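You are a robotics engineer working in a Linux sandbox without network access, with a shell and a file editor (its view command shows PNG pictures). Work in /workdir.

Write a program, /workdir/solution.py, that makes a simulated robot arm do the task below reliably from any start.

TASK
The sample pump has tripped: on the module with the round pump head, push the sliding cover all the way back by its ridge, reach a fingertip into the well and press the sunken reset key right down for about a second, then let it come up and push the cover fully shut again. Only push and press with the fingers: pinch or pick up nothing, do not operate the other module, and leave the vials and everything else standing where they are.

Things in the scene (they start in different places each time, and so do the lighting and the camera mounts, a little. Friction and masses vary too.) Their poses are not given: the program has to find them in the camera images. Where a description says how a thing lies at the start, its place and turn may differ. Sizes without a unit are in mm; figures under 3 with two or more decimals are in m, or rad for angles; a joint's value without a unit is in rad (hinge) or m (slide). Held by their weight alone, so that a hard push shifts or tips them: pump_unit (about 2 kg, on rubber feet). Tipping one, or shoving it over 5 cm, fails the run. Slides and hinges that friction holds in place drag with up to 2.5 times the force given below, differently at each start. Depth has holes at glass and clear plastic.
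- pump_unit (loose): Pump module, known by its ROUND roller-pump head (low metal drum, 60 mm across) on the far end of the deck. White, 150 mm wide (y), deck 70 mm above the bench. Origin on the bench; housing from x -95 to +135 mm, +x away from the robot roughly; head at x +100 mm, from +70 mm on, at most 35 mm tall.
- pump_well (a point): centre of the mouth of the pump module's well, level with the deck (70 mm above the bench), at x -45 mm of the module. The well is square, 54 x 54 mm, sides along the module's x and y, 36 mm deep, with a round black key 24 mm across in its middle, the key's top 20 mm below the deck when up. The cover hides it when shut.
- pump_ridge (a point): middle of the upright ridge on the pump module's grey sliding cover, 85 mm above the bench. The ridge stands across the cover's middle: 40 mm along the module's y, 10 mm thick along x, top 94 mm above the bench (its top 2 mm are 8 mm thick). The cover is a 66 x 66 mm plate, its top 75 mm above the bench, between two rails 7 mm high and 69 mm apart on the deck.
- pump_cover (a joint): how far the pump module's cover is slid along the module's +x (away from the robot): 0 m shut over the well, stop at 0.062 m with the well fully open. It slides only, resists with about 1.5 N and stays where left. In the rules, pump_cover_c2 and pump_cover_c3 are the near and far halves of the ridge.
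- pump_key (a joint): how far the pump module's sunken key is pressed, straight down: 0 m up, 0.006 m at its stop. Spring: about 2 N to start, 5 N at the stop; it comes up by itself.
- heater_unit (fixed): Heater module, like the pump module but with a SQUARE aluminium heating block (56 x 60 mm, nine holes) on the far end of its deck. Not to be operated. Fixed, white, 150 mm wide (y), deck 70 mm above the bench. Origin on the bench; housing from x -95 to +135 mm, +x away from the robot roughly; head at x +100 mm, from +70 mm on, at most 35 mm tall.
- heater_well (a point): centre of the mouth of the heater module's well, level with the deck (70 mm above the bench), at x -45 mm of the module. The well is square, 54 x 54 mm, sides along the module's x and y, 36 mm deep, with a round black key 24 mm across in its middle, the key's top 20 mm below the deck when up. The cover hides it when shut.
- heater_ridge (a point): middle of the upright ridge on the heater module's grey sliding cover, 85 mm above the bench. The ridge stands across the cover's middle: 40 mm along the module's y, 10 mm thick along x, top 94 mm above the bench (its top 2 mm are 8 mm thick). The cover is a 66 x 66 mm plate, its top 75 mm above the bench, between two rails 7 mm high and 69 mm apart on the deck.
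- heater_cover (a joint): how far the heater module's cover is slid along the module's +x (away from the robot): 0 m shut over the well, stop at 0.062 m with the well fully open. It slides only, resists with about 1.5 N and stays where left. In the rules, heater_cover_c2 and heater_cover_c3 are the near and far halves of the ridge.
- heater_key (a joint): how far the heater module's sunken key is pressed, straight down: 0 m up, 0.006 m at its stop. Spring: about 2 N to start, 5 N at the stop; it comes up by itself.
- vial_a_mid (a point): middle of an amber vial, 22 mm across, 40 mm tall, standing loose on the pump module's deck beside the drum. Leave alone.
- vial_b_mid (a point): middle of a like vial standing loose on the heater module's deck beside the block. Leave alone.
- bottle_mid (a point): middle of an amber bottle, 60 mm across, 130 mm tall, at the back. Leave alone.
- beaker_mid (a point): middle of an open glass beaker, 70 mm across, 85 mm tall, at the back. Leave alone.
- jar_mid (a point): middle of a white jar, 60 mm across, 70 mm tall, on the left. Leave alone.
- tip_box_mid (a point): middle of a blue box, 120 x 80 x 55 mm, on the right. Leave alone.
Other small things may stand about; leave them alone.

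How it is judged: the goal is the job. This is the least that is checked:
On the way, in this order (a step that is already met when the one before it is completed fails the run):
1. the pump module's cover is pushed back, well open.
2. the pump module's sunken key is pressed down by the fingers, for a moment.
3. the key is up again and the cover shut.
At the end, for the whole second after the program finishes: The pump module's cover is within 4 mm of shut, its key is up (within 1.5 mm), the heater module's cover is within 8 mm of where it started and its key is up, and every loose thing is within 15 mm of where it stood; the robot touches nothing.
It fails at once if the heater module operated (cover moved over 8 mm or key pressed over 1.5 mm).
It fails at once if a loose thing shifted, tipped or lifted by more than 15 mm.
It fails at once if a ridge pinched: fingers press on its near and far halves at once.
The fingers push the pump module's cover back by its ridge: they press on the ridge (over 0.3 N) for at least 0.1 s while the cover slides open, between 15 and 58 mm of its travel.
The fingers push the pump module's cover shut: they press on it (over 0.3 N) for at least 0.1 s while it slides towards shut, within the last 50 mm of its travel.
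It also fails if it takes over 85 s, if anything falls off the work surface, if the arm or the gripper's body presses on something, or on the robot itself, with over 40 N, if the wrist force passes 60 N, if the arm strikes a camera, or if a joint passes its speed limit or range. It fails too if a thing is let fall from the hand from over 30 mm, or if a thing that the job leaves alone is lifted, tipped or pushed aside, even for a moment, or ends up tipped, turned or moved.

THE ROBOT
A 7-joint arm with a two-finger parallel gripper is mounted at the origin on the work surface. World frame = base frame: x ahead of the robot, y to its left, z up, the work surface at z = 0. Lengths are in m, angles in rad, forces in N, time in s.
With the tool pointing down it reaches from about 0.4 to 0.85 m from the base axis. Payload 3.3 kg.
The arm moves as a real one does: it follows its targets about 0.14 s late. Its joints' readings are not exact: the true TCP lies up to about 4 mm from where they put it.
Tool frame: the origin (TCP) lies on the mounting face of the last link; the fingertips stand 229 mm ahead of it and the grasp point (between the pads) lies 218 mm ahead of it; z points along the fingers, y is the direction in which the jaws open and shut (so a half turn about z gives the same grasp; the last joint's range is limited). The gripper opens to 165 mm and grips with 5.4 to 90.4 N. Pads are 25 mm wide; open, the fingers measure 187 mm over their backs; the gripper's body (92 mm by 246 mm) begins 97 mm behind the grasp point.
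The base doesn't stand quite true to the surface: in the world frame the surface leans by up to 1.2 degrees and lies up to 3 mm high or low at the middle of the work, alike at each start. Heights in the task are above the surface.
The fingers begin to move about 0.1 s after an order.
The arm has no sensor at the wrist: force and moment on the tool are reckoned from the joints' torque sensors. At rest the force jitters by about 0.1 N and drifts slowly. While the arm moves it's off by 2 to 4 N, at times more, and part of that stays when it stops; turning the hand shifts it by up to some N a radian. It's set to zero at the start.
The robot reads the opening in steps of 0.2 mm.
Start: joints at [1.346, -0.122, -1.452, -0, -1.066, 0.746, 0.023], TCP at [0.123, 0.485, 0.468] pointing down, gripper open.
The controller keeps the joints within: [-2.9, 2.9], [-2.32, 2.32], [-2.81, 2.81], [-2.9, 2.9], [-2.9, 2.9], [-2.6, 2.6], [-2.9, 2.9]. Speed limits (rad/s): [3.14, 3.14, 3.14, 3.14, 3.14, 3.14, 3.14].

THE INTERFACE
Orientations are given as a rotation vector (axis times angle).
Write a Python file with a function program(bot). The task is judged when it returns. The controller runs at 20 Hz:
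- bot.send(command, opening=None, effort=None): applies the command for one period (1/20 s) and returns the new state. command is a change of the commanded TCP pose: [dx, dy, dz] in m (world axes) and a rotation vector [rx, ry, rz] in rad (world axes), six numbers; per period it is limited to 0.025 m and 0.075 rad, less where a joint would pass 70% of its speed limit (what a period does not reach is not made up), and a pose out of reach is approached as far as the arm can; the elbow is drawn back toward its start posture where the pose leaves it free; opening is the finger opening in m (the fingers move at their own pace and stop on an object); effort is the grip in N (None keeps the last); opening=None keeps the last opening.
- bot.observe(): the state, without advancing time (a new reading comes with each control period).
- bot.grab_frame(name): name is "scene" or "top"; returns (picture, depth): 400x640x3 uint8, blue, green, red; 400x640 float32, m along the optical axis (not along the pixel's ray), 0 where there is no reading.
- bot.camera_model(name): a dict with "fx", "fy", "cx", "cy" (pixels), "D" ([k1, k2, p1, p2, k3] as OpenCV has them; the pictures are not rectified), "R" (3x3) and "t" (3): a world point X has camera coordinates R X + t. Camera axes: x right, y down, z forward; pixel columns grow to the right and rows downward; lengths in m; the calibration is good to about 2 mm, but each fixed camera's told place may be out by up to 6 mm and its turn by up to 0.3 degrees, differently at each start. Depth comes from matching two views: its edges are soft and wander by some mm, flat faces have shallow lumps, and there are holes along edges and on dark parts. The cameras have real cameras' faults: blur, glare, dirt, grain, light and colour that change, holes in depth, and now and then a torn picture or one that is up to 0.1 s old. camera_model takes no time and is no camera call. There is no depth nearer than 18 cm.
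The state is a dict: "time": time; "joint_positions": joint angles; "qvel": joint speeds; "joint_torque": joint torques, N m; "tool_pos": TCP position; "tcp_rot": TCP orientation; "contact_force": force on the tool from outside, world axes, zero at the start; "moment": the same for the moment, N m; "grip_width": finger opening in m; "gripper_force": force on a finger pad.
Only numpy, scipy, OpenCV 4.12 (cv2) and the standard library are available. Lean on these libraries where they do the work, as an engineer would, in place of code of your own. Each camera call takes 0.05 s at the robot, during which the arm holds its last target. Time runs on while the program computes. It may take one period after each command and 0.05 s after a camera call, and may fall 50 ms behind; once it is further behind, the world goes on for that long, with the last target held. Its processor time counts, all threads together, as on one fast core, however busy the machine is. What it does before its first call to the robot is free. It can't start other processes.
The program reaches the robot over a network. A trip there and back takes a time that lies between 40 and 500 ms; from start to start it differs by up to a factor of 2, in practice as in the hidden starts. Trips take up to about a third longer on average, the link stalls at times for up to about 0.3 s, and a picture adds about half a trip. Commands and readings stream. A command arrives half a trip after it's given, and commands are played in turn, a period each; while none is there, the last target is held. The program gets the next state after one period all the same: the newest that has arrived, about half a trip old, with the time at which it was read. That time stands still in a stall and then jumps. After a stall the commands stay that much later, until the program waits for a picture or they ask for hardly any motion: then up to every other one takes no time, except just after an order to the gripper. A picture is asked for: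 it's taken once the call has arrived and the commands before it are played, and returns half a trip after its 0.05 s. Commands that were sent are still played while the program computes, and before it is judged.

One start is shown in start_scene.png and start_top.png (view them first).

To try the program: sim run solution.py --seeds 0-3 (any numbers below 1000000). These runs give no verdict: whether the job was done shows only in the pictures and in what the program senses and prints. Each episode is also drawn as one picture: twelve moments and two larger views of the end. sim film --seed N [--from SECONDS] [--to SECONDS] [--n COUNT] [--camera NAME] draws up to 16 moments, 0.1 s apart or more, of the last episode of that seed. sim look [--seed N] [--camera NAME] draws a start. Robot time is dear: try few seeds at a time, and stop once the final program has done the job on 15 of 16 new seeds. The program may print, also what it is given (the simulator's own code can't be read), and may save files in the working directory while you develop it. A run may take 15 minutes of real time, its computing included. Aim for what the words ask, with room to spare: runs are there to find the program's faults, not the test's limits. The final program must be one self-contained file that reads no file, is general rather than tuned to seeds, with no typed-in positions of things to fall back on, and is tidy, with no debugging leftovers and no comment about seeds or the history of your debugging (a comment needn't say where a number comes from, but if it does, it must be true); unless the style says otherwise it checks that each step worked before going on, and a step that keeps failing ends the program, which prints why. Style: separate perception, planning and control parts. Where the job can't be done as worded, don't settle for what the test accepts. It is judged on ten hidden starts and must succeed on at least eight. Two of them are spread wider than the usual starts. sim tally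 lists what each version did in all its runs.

View /workdir/start_scene.png

View /workdir/start_top.png

```bash
cd /workdir; ls -la; sim --help; sim run --help; sim film --help; sim look --help; nproc; python3 -c "import cv2,scipy,numpy;print(cv2.__version__,scipy.__version__,numpy.__version__)"; python3 -c "import matplotlib"
```

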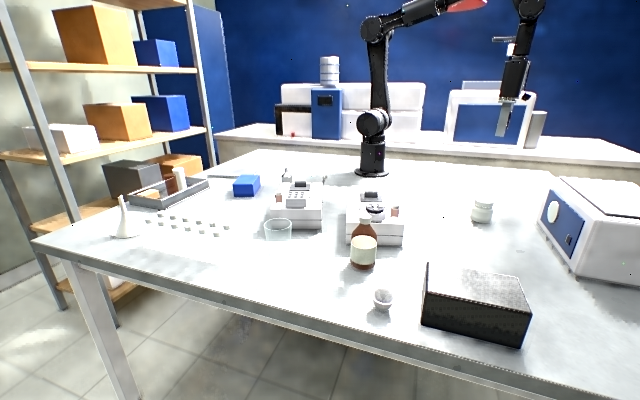

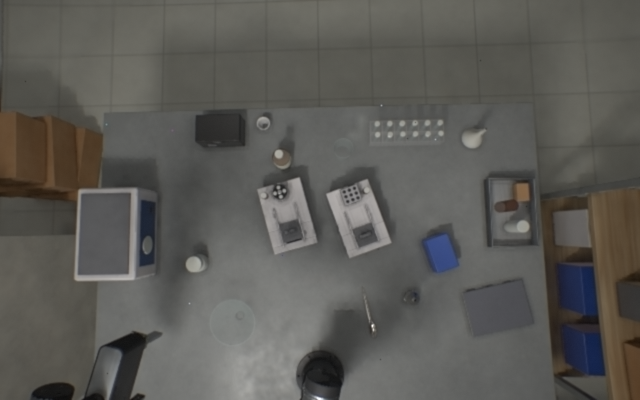

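```text
total 520
drwxr-xr-x  3 agent agent   4096 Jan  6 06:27 .
drwxr-xr-x 23 root  root    4096 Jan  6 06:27 ..
drwxr-xr-x  2 agent agent   4096 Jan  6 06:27 pics
-rw-r--r--  1 agent agent 290194 Jan  1  1970 start_scene.png
-rw-r--r--  1 agent agent 226155 Jan  1  1970 start_top.png
usage: sim [-h] {run,look,film,tally} ...

positional arguments:
  {run,look,film,tally}

options:
  -h, --help            show this help message and exit
usage: sim run [-h] [--seeds SEEDS] [--film] program

positional arguments:
  program

options:
  -h, --help     show this help message and exit
  --seeds SEEDS
  --film
usage: sim film [-h] [--seed SEED] [--from START] [--to STOP] [--n N]
                [--camera CAMERA]

options:
  -h, --help       show this help message and exit
  --seed SEED
  --from START
  --to STOP
  --n N
  --camera CAMERA
usage: sim look [-h] [--seed SEED] [--camera CAMERA]

options:
  -h, --help       show this help message and exit
  --seed SEED
  --camera CAMERA
4
4.12.0 1.16.1 2.3.5
Traceback (most recent call last):
  File "<string>", line 1, in <module>
    import matplotlib
ModuleNotFoundError: No module named 'matplotlib'
```

```bash
cd /workdir; mkdir -p data; cat > grab.py <<'E'
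import numpy as np, pickle, time, os
def program(bot):
    s=bot.observe(); print(s)
    d={'state':s}
    for n in ('top','scene'):
        d[n+'_m']=bot.camera_model(n); d[n]=[bot.grab_frame(n) for _ in range(6)]
        print(n,d[n+'_m'],bot.observe()['time'])
    pickle.dump(d,open('data/g_%d.pkl'%(time.time()*1000),'wb'))
E
sim run grab.py --seeds 0-3; ls data pics
```

```text
seed 0: ran (5.67 s)
  peaks (forces smoothed over 0.04 s; joint_speed as a share of its limit): {'wrist_N': 0.12, 'joint_speed': 0.0}
  printed:
    {'time': 0.0, 'joint_positions': array([ 1.34624869e+00, -1.20131950e-01, -1.45443290e+00,  5.15607594e-05,
           -1.06712362e+00,  7.43761997e-01,  2.39366329e-02]), 'qvel': array([-2.24600697e-03, -5.04085387e-04, -2.40871476e-03, -4.26306297e-05,
            7.45679249e-04,  4.30467126e-03,  5.11697130e-04]), 'joint_torque': array([ 1.91344047e+00, -2.25100866e+01,  2.65554893e+01, -1.56734477e+00,
            2.46297957e+00,  1.19253931e-01,  2.27712804e-02]), 'tool_pos': array([0.1226468 , 0.48490343, 0.46513562]), 'tcp_rot': array([ 1.92731675, -2.47737057,  0.00350796]), 'contact_force': array([0., 0., 0.]), 'moment': array([-0.00343764, -0.00222359, -0.00517076]), 'gripper_force': 0.0, 'grip_width': 0.165224}
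    top {'fx': 354.7666666666667, 'fy': 354.7666666666667, 'cx': 319.5, 'cy': 199.5, 'D': array([-0.05,  0.06,  0.  ,  0.  ,  0.  ]), 'R': array([[-0.00735251, -0.99997096,  0.00200291],
           [-0.99251904,  0.00705359, -0.12188598],
           [ 0.12186832, -0.00288409, -0.99254209]]), 't': array([-0.02653046,  0.61734035,  1.1929928 ])} 2.075
    scene {'fx': 290.55555555555554, 'fy': 290.55555555555554, 'cx': 319.77777777777777, 'cy': 199.77777777777777, 'D': array([0., 0., 0., 0., 0.]), 'R': array([[-0.33541802,  0.94205499,  0.00520956],
           [ 0.38746785,  0.14299397, -0.91072575],
           [-0.85869868, -0.30345529, -0.41297877]]), 't': array([ 0.2159822 , -0.16020914,  1.39457425])} 4.2667
seed 1: ran (7.72 s)
  peaks (forces smoothed over 0.04 s; joint_speed as a share of its limit): {'wrist_N': 0.12, 'joint_speed': 0.0}
  printed:
    {'time': 0.0, 'joint_positions': array([ 1.34628347e+00, -1.20100077e-01, -1.45448140e+00,  1.69426850e-05,
           -1.06711380e+00,  7.43853988e-01,  2.38678910e-02]), 'qvel': array([-0.00190893,  0.00035198,  0.00198914,  0.00195151,  0.00103503,
            0.00255497,  0.0011721 ]), 'joint_torque': array([ 1.91677695e+00, -2.24852600e+01,  2.65674243e+01, -1.53779156e+00,
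            2.48509473e+00,  1.28789057e-01,  2.23825638e-02]), 'tool_pos': array([0.12263639, 0.48489535, 0.46509494]), 'tcp_rot': array([ 1.92737047, -2.47719592,  0.00371004]), 'contact_force': array([0., 0., 0.]), 'moment': array([ 0.00510256, -0.01167441,  0.00345399]), 'gripper_force': 0.0, 'grip_width': 0.165224}
    top {'fx': 354.7666666666667, 'fy': 354.7666666666667, 'cx': 319.5, 'cy': 199.5, 'D': array([-0.05,  0.06,  0.  ,  0.  ,  0.  ]), 'R': array([[-2.00227794e-02, -9.99794058e-01, -3.30591217e-03],
           [-9.91215075e-01,  2.02831253e-02, -1.30695333e-01],
           [ 1.30735472e-01,  6.59986155e-04, -9.91417067e-01]]), 't': array([-0.00363019,  0.61319356,  1.21057412])} 2.9917
    scene {'fx': 290.55555555555554, 'fy': 290.55555555555554, 'cx': 319.77777777777777, 'cy': 199.77777777777777, 'D': array([0., 0., 0., 0., 0.]), 'R': array([[-0.29885336,  0.95428057,  0.00593891],
           [ 0.36543421,  0.12018805, -0.92304533],
           [-0.881558  , -0.27368491, -0.38464537]]), 't': array([ 0.18559305, -0.1539932 ,  1.38776206])} 6.2667
seed 2: ran (6.62 s)
  peaks (forces smoothed over 0.04 s; joint_speed as a share of its limit): {'wrist_N': 0.12, 'joint_speed': 0.0}
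  printed:
    {'time': 0.0, 'joint_positions': array([ 1.34633028e+00, -1.20098887e-01, -1.45445904e+00,  4.83175803e-05,
           -1.06715164e+00,  7.43881889e-01,  2.38910687e-02]), 'qvel': array([ 0.00149603,  0.00127168,  0.00088174, -0.00172312,  0.00075047,
            0.0013788 ,  0.00045955]), 'joint_torque': array([ 1.91299259e+00, -2.25080480e+01,  2.65303191e+01, -1.56761557e+00,
            2.46978106e+00,  1.20938872e-01, -4.08253632e-03]), 'tool_pos': array([0.1226035 , 0.48489326, 0.46510244]), 'tcp_rot': array([ 1.92737593, -2.47712361,  0.00371734]), 'contact_force': array([0., 0., 0.]), 'moment': array([ 0.00128506,  0.00670425, -0.00365138]), 'gripper_force': 0.0, 'grip_width': 0.165224}
    top {'fx': 354.7666666666667, 'fy': 354.7666666666667, 'cx': 319.5, 'cy': 199.5, 'D': array([-0.05,  0.06,  0.  ,  0.  ,  0.  ]), 'R': array([[ 0.0143307 , -0.99956082,  0.02593826],
           [-0.99185682, -0.01749382, -0.12615076],
           [ 0.12654911, -0.02391921, -0.99167192]]), 't': array([-0.03986277,  0.6192984 ,  1.21668151])} 2.45
    scene {'fx': 290.55555555555554, 'fy': 290.55555555555554, 'cx': 319.77777777777777, 'cy': 199.77777777777777, 'D': array([0., 0., 0., 0., 0.]), 'R': array([[-0.34402857,  0.93862292, -0.02512686],
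           [ 0.38417144,  0.11628955, -0.91590886],
           [-0.85677106, -0.32475184, -0.40059904]]), 't': array([ 0.24184673, -0.16818849,  1.40485923])} 5.2
seed 3: ran (5.44 s)
  peaks (forces smoothed over 0.04 s; joint_speed as a share of its limit): {'wrist_N': 0.12, 'joint_speed': 0.0}
  printed:
    {'time': 0.0, 'joint_positions': array([ 1.34629655e+00, -1.20105144e-01, -1.45449377e+00,  4.43652624e-05,
           -1.06706699e+00,  7.43835662e-01,  2.39020353e-02]), 'qvel': array([ 0.0002928 ,  0.00172662, -0.00095457, -0.00118642, -0.0003663 ,
           -0.00059729,  0.00015895]), 'joint_torque': array([  1.93819799, -22.49744618,  26.54328074,  -1.59028847,
             2.46913562,   0.13534881,   0.02756397]), 'tool_pos': array([0.12262562, 0.48490976, 0.46509444]), 'tcp_rot': array([ 1.92736964, -2.47723215,  0.00362037]), 'contact_force': array([0., 0., 0.]), 'moment': array([-0.00339597, -0.00472102, -0.00721925]), 'gripper_force': 0.0, 'grip_width': 0.165224}
    top {'fx': 354.7666666666667, 'fy': 354.7666666666667, 'cx': 319.5, 'cy': 199.5, 'D': array([-0.05,  0.06,  0.  ,  0.  ,  0.  ]), 'R': array([[ 0.02340181, -0.99970056, -0.007151  ],
           [-0.99497991, -0.02259394, -0.09749099],
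           [ 0.09730023,  0.00939656, -0.99521072]]), 't': array([-0.01859059,  0.59656643,  1.23460986])} 1.9
    scene {'fx': 290.55555555555554, 'fy': 290.55555555555554, 'cx': 319.77777777777777, 'cy': 199.77777777777777, 'D': array([0., 0., 0., 0., 0.]), 'R': array([[-0.32950035,  0.94409935, -0.01029259],
           [ 0.38560397,  0.12461299, -0.91421069],
           [-0.86182312, -0.30520161, -0.40510848]]), 't': array([ 0.22902785, -0.16950917,  1.4038192 ])} 4.05
4 run
data:
g_1799216856845.pkl
g_1799216859014.pkl
g_1799216859015.pkl
g_1799216860604.pkl

pics:
```

```bash
cd /workdir; cat > view.py <<'E'
import numpy as np,pickle,glob,cv2,sys
from scipy.interpolate import griddata
rows=[]
for f in sorted(glob.glob('data/g_*.pkl')):
    d=pickle.load(open(f,'rb'))
    row=[]
    for n,(x0,y0,w,h) in (('top',(230,150,190,130)),('scene',(245,145,190,130))):
        m=d[n+'_m']; print(n,-m['R'].T@m['t'])
        img=np.median([a for a,b in d[n]],0).astype(np.uint8)
        D=np.array([b for a,b in d[n]]);D[D==0]=np.nan
        dep=np.nanmedian(D,0)
        v,u=np.mgrid[:400,:640]
        K=np.array([[m['fx'],0,m['cx']],[0,m['fy'],m['cy']],[0,0,1]])
        r=cv2.undistortPoints(np.stack([u,v],-1).reshape(-1,1,2).astype(float),K,m['D']).reshape(400,640,2)
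        P=(np.dstack([r*dep[...,None],dep])-m['t'])@m['R']
        z=cv2.applyColorMap(np.clip(np.nan_to_num((P[...,2]+.02)/.14*255),0,255).astype(np.uint8),cv2.COLORMAP_TURBO)
        row+= [cv2.resize(a[y0:y0+h,x0:x0+w],None,fx=4,fy=4,interpolation=cv2.INTER_CUBIC if a is img else cv2.INTER_NEAREST) for a in (img,z)]
        print(np.nanmedian(np.nanstd(D[:,y0:y0+h,x0:x0+w],0)))
    cv2.imwrite('pics/v%d.png'%len(rows),np.vstack([np.hstack(row[:2]),np.hstack(row[2:])]));rows.append(1)
E
python3 view.py 2>/dev/null; ls pics
```

View /workdir/pics/v0.png

View /workdir/pics/v1.png

View /workdir/pics/v3.png

```text
top [ 0.47387884 -0.01670733  1.28672388]
0.0024728575
scene [1.35067202 0.23334587 0.41608926]
0.002398604
top [ 0.46713896 -0.02744345  1.25939384]
0.0023970525
scene [1.33203927 0.24263276 0.4288978 ]
0.0022998527
top [4.60856643e-01 9.06937850e-05 1.28570782e+00]
0.0024857295
scene [1.35145813 0.2487863  0.41481679]
0.0023888305
top [ 0.44946904 -0.01686589  1.28031338]
0.0024908073
scene [1.33513224 0.22120984 0.39055132]
0.002564559
v0.png
v1.png
v2.png
v3.png
```

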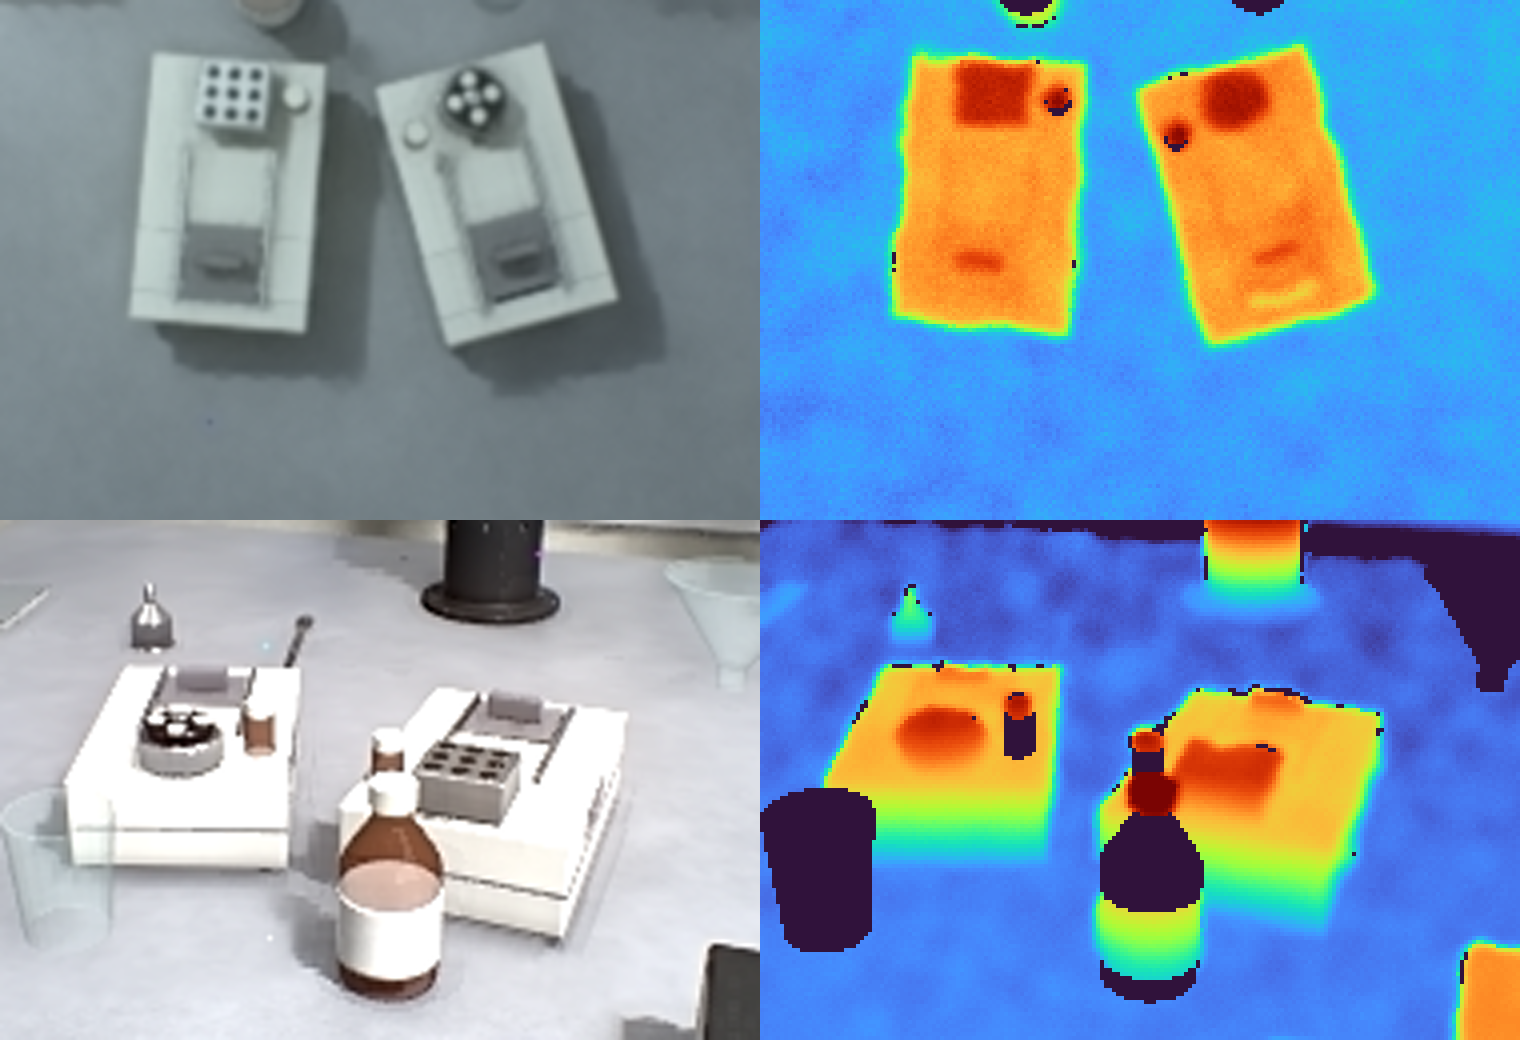

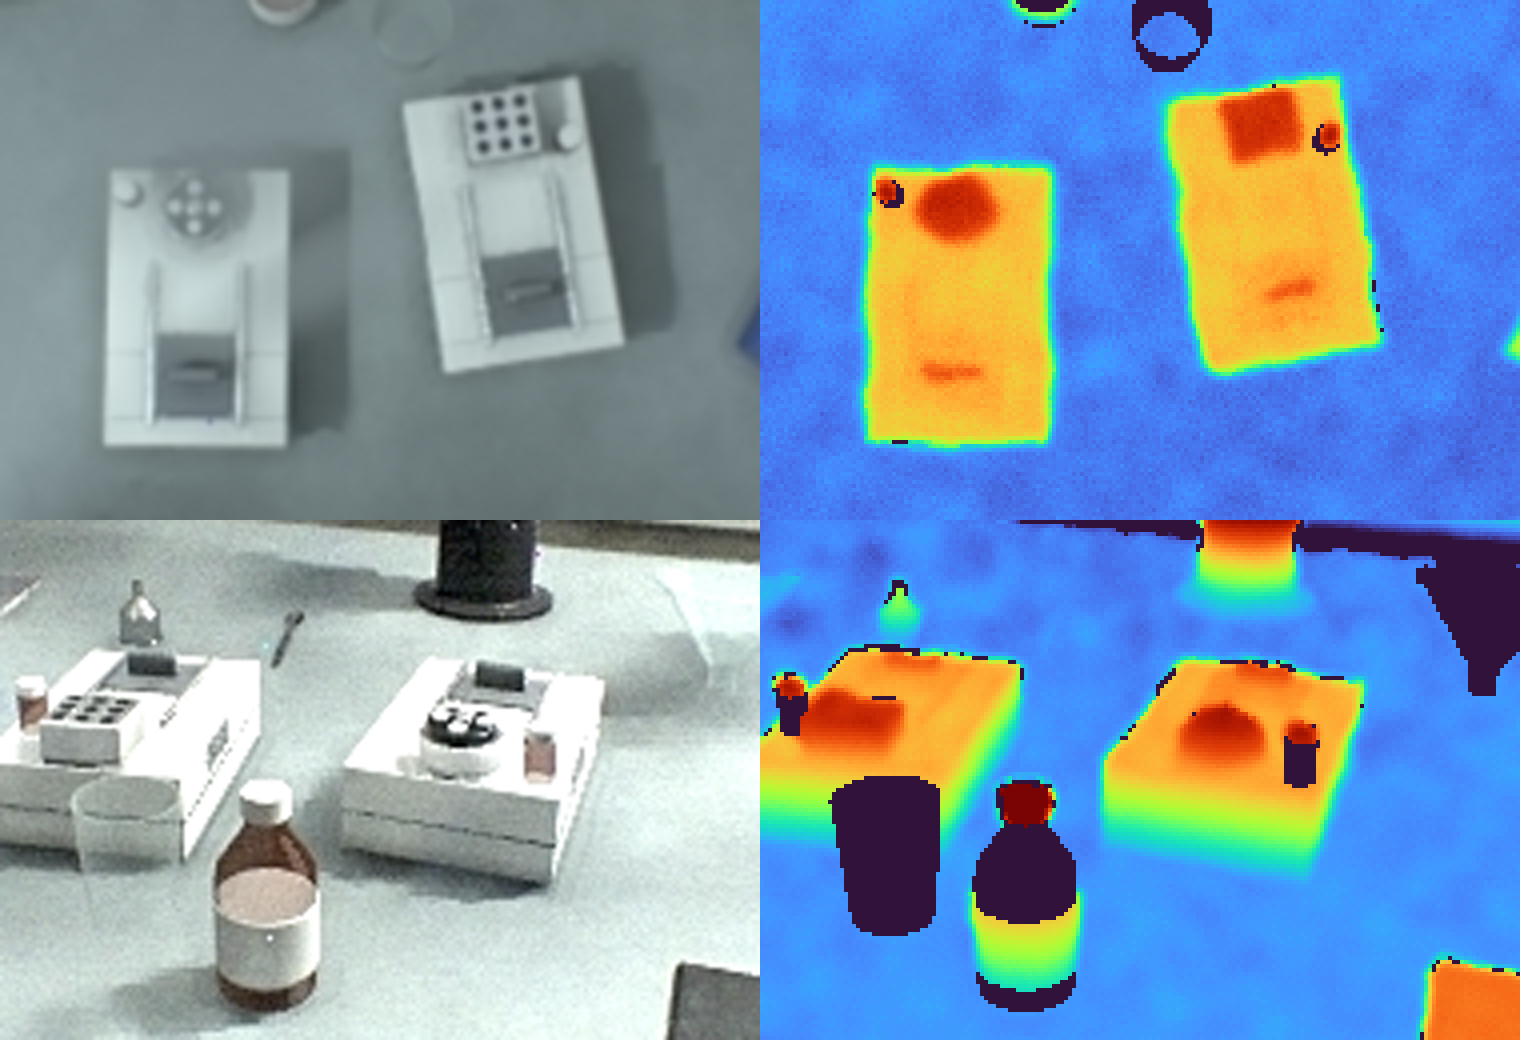

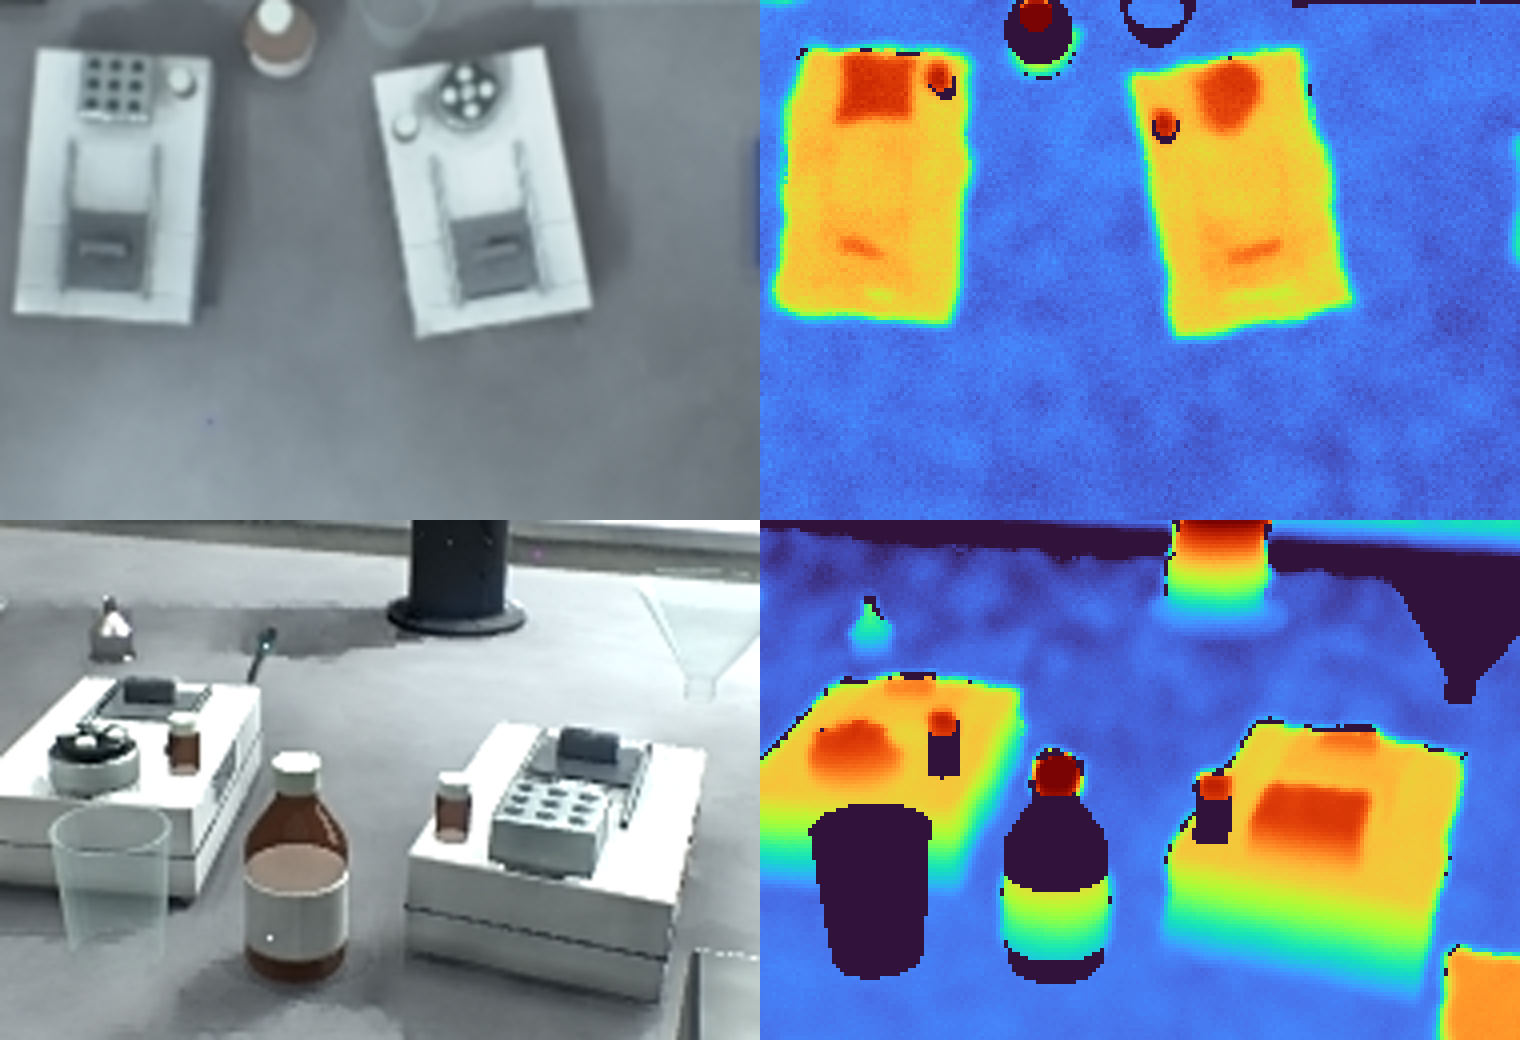

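```bash
cd /workdir; cat > perc.py <<'E'
import warnings
from dataclasses import dataclass

import cv2
import numpy as np
from scipy import ndimage, optimize
from scipy.spatial.transform import Rotation

DECK_Z = 0.070
HOUSING_X = (-0.095, 0.135)
HOUSING_HALF_Y = 0.075
HEAD_X = 0.100
WELL_X = -0.045


class StepFailed(Exception):
    """A step of the job could not be done."""


class Camera:
    def __init__(self, bot, name):
        m = bot.camera_model(name)
        self.bot, self.name = bot, name
        self.K = np.array([[m["fx"], 0, m["cx"]], [0, m["fy"], m["cy"]], [0, 0, 1.0]])
        self.D, self.R, self.t = (np.array(m[k], float) for k in "DRt")
        self.centre = -self.R.T @ self.t
        v, u = np.mgrid[:400, :640]
        pix = np.stack([u, v], -1).reshape(-1, 1, 2).astype(np.float32)
        xy = cv2.undistortPoints(pix, self.K, self.D).reshape(400, 640, 2)
        self.rays = np.dstack([xy, np.ones((400, 640))]) @ self.R

    def project(self, points):
        p = np.asarray(points) @ self.R.T + self.t
        xy = p[..., :2] / p[..., 2:]
        r2 = (xy ** 2).sum(-1, keepdims=True)
        xy = xy * (1 + self.D[0] * r2 + self.D[1] * r2 ** 2 + self.D[4] * r2 ** 3)
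        return xy * self.K.diagonal()[:2] + self.K[:2, 2]

    def sample(self, image, points):
        uv = self.project(points)
        return ndimage.map_coordinates(image, [uv[..., 1], uv[..., 0]], order=1, mode="nearest")

    def look(self, count):
        frames = [self.bot.grab_frame(self.name) for _ in range(count)]
        grey = np.median([cv2.cvtColor(p, cv2.COLOR_BGR2GRAY) for p, _ in frames], 0).astype(np.float32)
        depth = np.array([d for _, d in frames])
        seen = (depth > 0).sum(0)
        depth = np.where(seen > 0, depth.sum(0) / np.maximum(seen, 1), np.nan)
        return grey, self.centre + self.rays * depth[..., None]


@dataclass
class Frame:
    origin: np.ndarray
    axes: np.ndarray

    def world(self, local):
        return self.origin + np.asarray(local) @ self.axes.T

    def local(self, world):
        return (np.asarray(world) - self.origin) @ self.axes

    def moved(self, x=0., y=0., z=0., yaw=0.):
        return Frame(self.world([x, y, z]), self.axes @ Rotation.from_rotvec([0, 0, yaw]).as_matrix())


def grid(xs, ys, z):
    x, y = np.meshgrid(xs, ys, indexing="ij")
    return np.stack([x, y, np.full_like(x, z)], -1)


def find_bench(cloud):
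    p = cloud[::3, ::3].reshape(-1, 3)
    p = p[(p[:, 0] > 0.2) & (p[:, 0] < 0.9) & (abs(p[:, 1]) < 0.45) & (abs(p[:, 2]) < 0.04)]
    a = np.c_[p[:, :2], np.ones(len(p))]
    keep = np.ones(len(p), bool)
    for band in (0.015, 0.008, 0.006, 0.006):
        c = np.linalg.lstsq(a[keep], p[keep, 2], rcond=None)[0]
        keep = abs(a @ c - p[:, 2]) < band
    turn = Rotation.align_vectors([[-c[0], -c[1], 1]], [[0, 0, 1]])[0]
    return Frame(np.array([0, 0, c[2]]), turn.as_matrix())


def outline():
    xs = np.linspace(HOUSING_X[0] + .008, HOUSING_X[1] - .008, 44)
    ys = np.linspace(-HOUSING_HALF_Y + .008, HOUSING_HALF_Y - .008, 28)
    pts, nrm = [], []
    for s in (-1, 1):
        pts += [(x, s * HOUSING_HALF_Y, DECK_Z) for x in xs]
        nrm += [(0, s, 0)] * len(xs)
        for y in ys:
            if s < 0 or abs(y) > .04:
                pts.append((HOUSING_X[s > 0], y, DECK_Z)); nrm.append((s, 0, 0))
    return np.array(pts), np.array(nrm, float)


def find_modules(cam, grey, cloud):
    bench = find_bench(cloud)
    p = bench.local(cloud)
    mask = (p[..., 2] > 0.055) & (p[..., 2] < 0.125) & (p[..., 0] > 0.25) & (p[..., 0] < 1.0) & (abs(p[..., 1]) < .6)
    mask = ndimage.binary_opening(ndimage.binary_fill_holes(mask), iterations=2)
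    labels, n = ndimage.label(mask)
    out = []
    for i in range(1, n + 1):
        q = p[labels == i]
        q = q[np.isfinite(q[:, 0])]
        if len(q) < 1000: continue
        (cx, cy), (w, h), ang = cv2.minAreaRect(q[:, :2].astype(np.float32))
        if w < h: w, h, ang = h, w, ang + 90
        yaw = np.radians((ang + 90) % 180 - 90)
        print('blob', len(q), cx, cy, w, h, np.degrees(yaw), np.median(q[:, 2]))
        if abs(w - .23) > .025 or abs(h - .15) > .025: continue
        f = bench.moved(cx, cy, 0, yaw).moved(-np.mean(HOUSING_X))
        pts, nrm = outline()
        def cost(v):
            g = f.moved(v[0] / 1e3, v[1] / 1e3, 0, v[2] / 100)
            d = cam.sample(grey, g.world(pts - .002 * nrm)) - cam.sample(grey, g.world(pts + .002 * nrm))
            return -d.mean()
        r = optimize.minimize(cost, [0, 0, 0], method='Nelder-Mead', options=dict(initial_simplex=np.vstack([np.zeros(3), 2 * np.eye(3)]), xatol=.05, fatol=.01))
        print('  ', r.x, r.fun)
        out.append(f.moved(r.x[0] / 1e3, r.x[1] / 1e3, 0, r.x[2] / 100))
    return bench, out
E
cat > off.py <<'E'
from perc import *
import pickle,glob
class B:
    def __init__(s,d): s.d=d; s.i=0
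    def camera_model(s,n): return s.d[n+'_m']
    def grab_frame(s,n): s.i+=1; return s.d[n][s.i%len(s.d[n])]
if __name__=='__main__':
  ims=[]
  for f in sorted(glob.glob('data/g_*.pkl')):
    b=B(pickle.load(open(f,'rb'))); c=Camera(b,'top'); g,cl=c.look(4)
    bench,ms=find_modules(c,g,cl); print(bench.world([.55,0,0]),np.degrees(bench.axes[:,2]))
    c2=Camera(b,'scene'); g2,cl2=c2.look(4); b2=find_bench(cl2); print(b2.world([.55,0,0]),np.degrees(b2.axes[:,2]))
    for m in ms:
        G=m.world(grid(np.arange(.15,-.11,-.001),np.arange(.09,-.09,-.001),.072))
        im=c.sample(g,G); z=c.sample(m.local(cl)[...,2],G); im2=c2.sample(g2,G)
        ims.append(np.vstack([im,np.nan_to_num(np.clip((z-.05)/.06*255,0,255)),im2]))
  cv2.imwrite('pics/r.png',np.hstack(ims))
E
python3 off.py
```

View /workdir/pics/r.png

```text
blob 1264 0.8636341691017151 0.3371061682701111 0.1661485880613327 0.10599657893180847 88.86273193359375 0.07801216792233057
blob 2710 0.6014918088912964 -0.12228629738092422 0.22864200174808502 0.1500670313835144 15.784449577331541 0.07082866291446857
   [-0.0667085   0.14655378  1.76965961] -51.76659393310547
blob 2709 0.599102795124054 0.1083727478981018 0.23077355325222015 0.1523149162530899 -3.175384521484375 0.07109168132275173
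   [-1.17854693 -1.42709817  0.25865727] -49.890411376953125
[5.49978690e-01 9.79807599e-06 9.29610785e-03] [-0.5043681   0.23189724 57.29309022]
[5.49973441e-01 5.01213837e-06 5.37965560e-04] [-0.56306177  0.10625973 57.29291422]
blob 1323 0.8685868978500366 0.3427991271018982 0.16666309535503387 0.10800684988498688 -89.04910522699356 0.07864741879580883
blob 2818 0.5943360924720764 -0.1593528687953949 0.2291470468044281 0.15206368267536163 9.218759536743164 0.07130355080351258
   [-1.47018627  0.48054927 -1.53935162] -48.262664794921875
blob 1049 0.5083138942718506 0.5838380455970764 0.30007410049438477 0.025322362780570984 0.5405547022819519 0.09427423551213257
blob 2873 0.5267886519432068 0.10779023170471191 0.2295776903629303 0.15162844955921173 -0.0614166259765625 0.07107136753472426
   [-1.18290297 -2.21513947 -0.65078253] -42.94452667236328
[ 5.49984954e-01 -2.91467517e-06  2.25234762e-03] [-0.42379812 -0.08209894 57.29415332]
[ 5.49997198e-01 -2.76393589e-06  6.23297687e-03] [-0.18288218 -0.18041264 57.2952036 ]
blob 1315 0.8693810105323792 0.34398239850997925 0.16779376566410065 0.10966241359710693 -89.05054491758347 0.08010419335127648
blob 2783 0.6356834173202515 0.16335220634937286 0.23218801617622375 0.15224792063236237 1.338660717010498 0.07124463870864099
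   [-2.37814322 -2.16373368  1.24655461] -51.17927551269531
blob 2695 0.562232494354248 -0.09396214783191681 0.23186782002449036 0.1511056125164032 -18.26873779296875 0.07170681657016965
   [0.1392844  0.72280403 0.08499786] -50.41531753540039
[5.49970444e-01 2.45967808e-07 1.90290381e-03] [-5.93985905e-01  4.94314137e-03  5.72927003e+01]
[ 5.49986844e-01 -8.82352034e-06 -2.45100098e-03] [-0.39629089 -0.26578645 57.29379252]
blob 1270 0.8578112125396729 0.35072562098503113 0.16302724182605743 0.10898762196302414 89.63882446289062 0.07901760770224425
blob 2738 0.631564736366272 0.19674143195152283 0.23255808651447296 0.1564600169658661 -4.281013488769531 0.07133656139940293
   [-4.19398102  0.08436025 -0.57100801] -51.15257263183594
blob 2682 0.6177331805229187 -0.1215575560927391 0.2305527925491333 0.15128785371780396 8.098175048828125 0.0709544872902783
   [-1.40217051  0.90212933  0.67056334] -66.42347717285156
[ 5.49988610e-01 -5.85557486e-06 -5.53843771e-04] [-0.36872909 -0.18956974 57.2942794 ]
[ 5.49981067e-01 -6.31254124e-06 -1.26050067e-03] [-0.47540632 -0.15850521 57.2935879 ]
[ WARN:0@1.476] global loadsave.cpp:1063 imwrite_ Unsupported depth image for selected encoder is fallbacked to CV_8U.
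```

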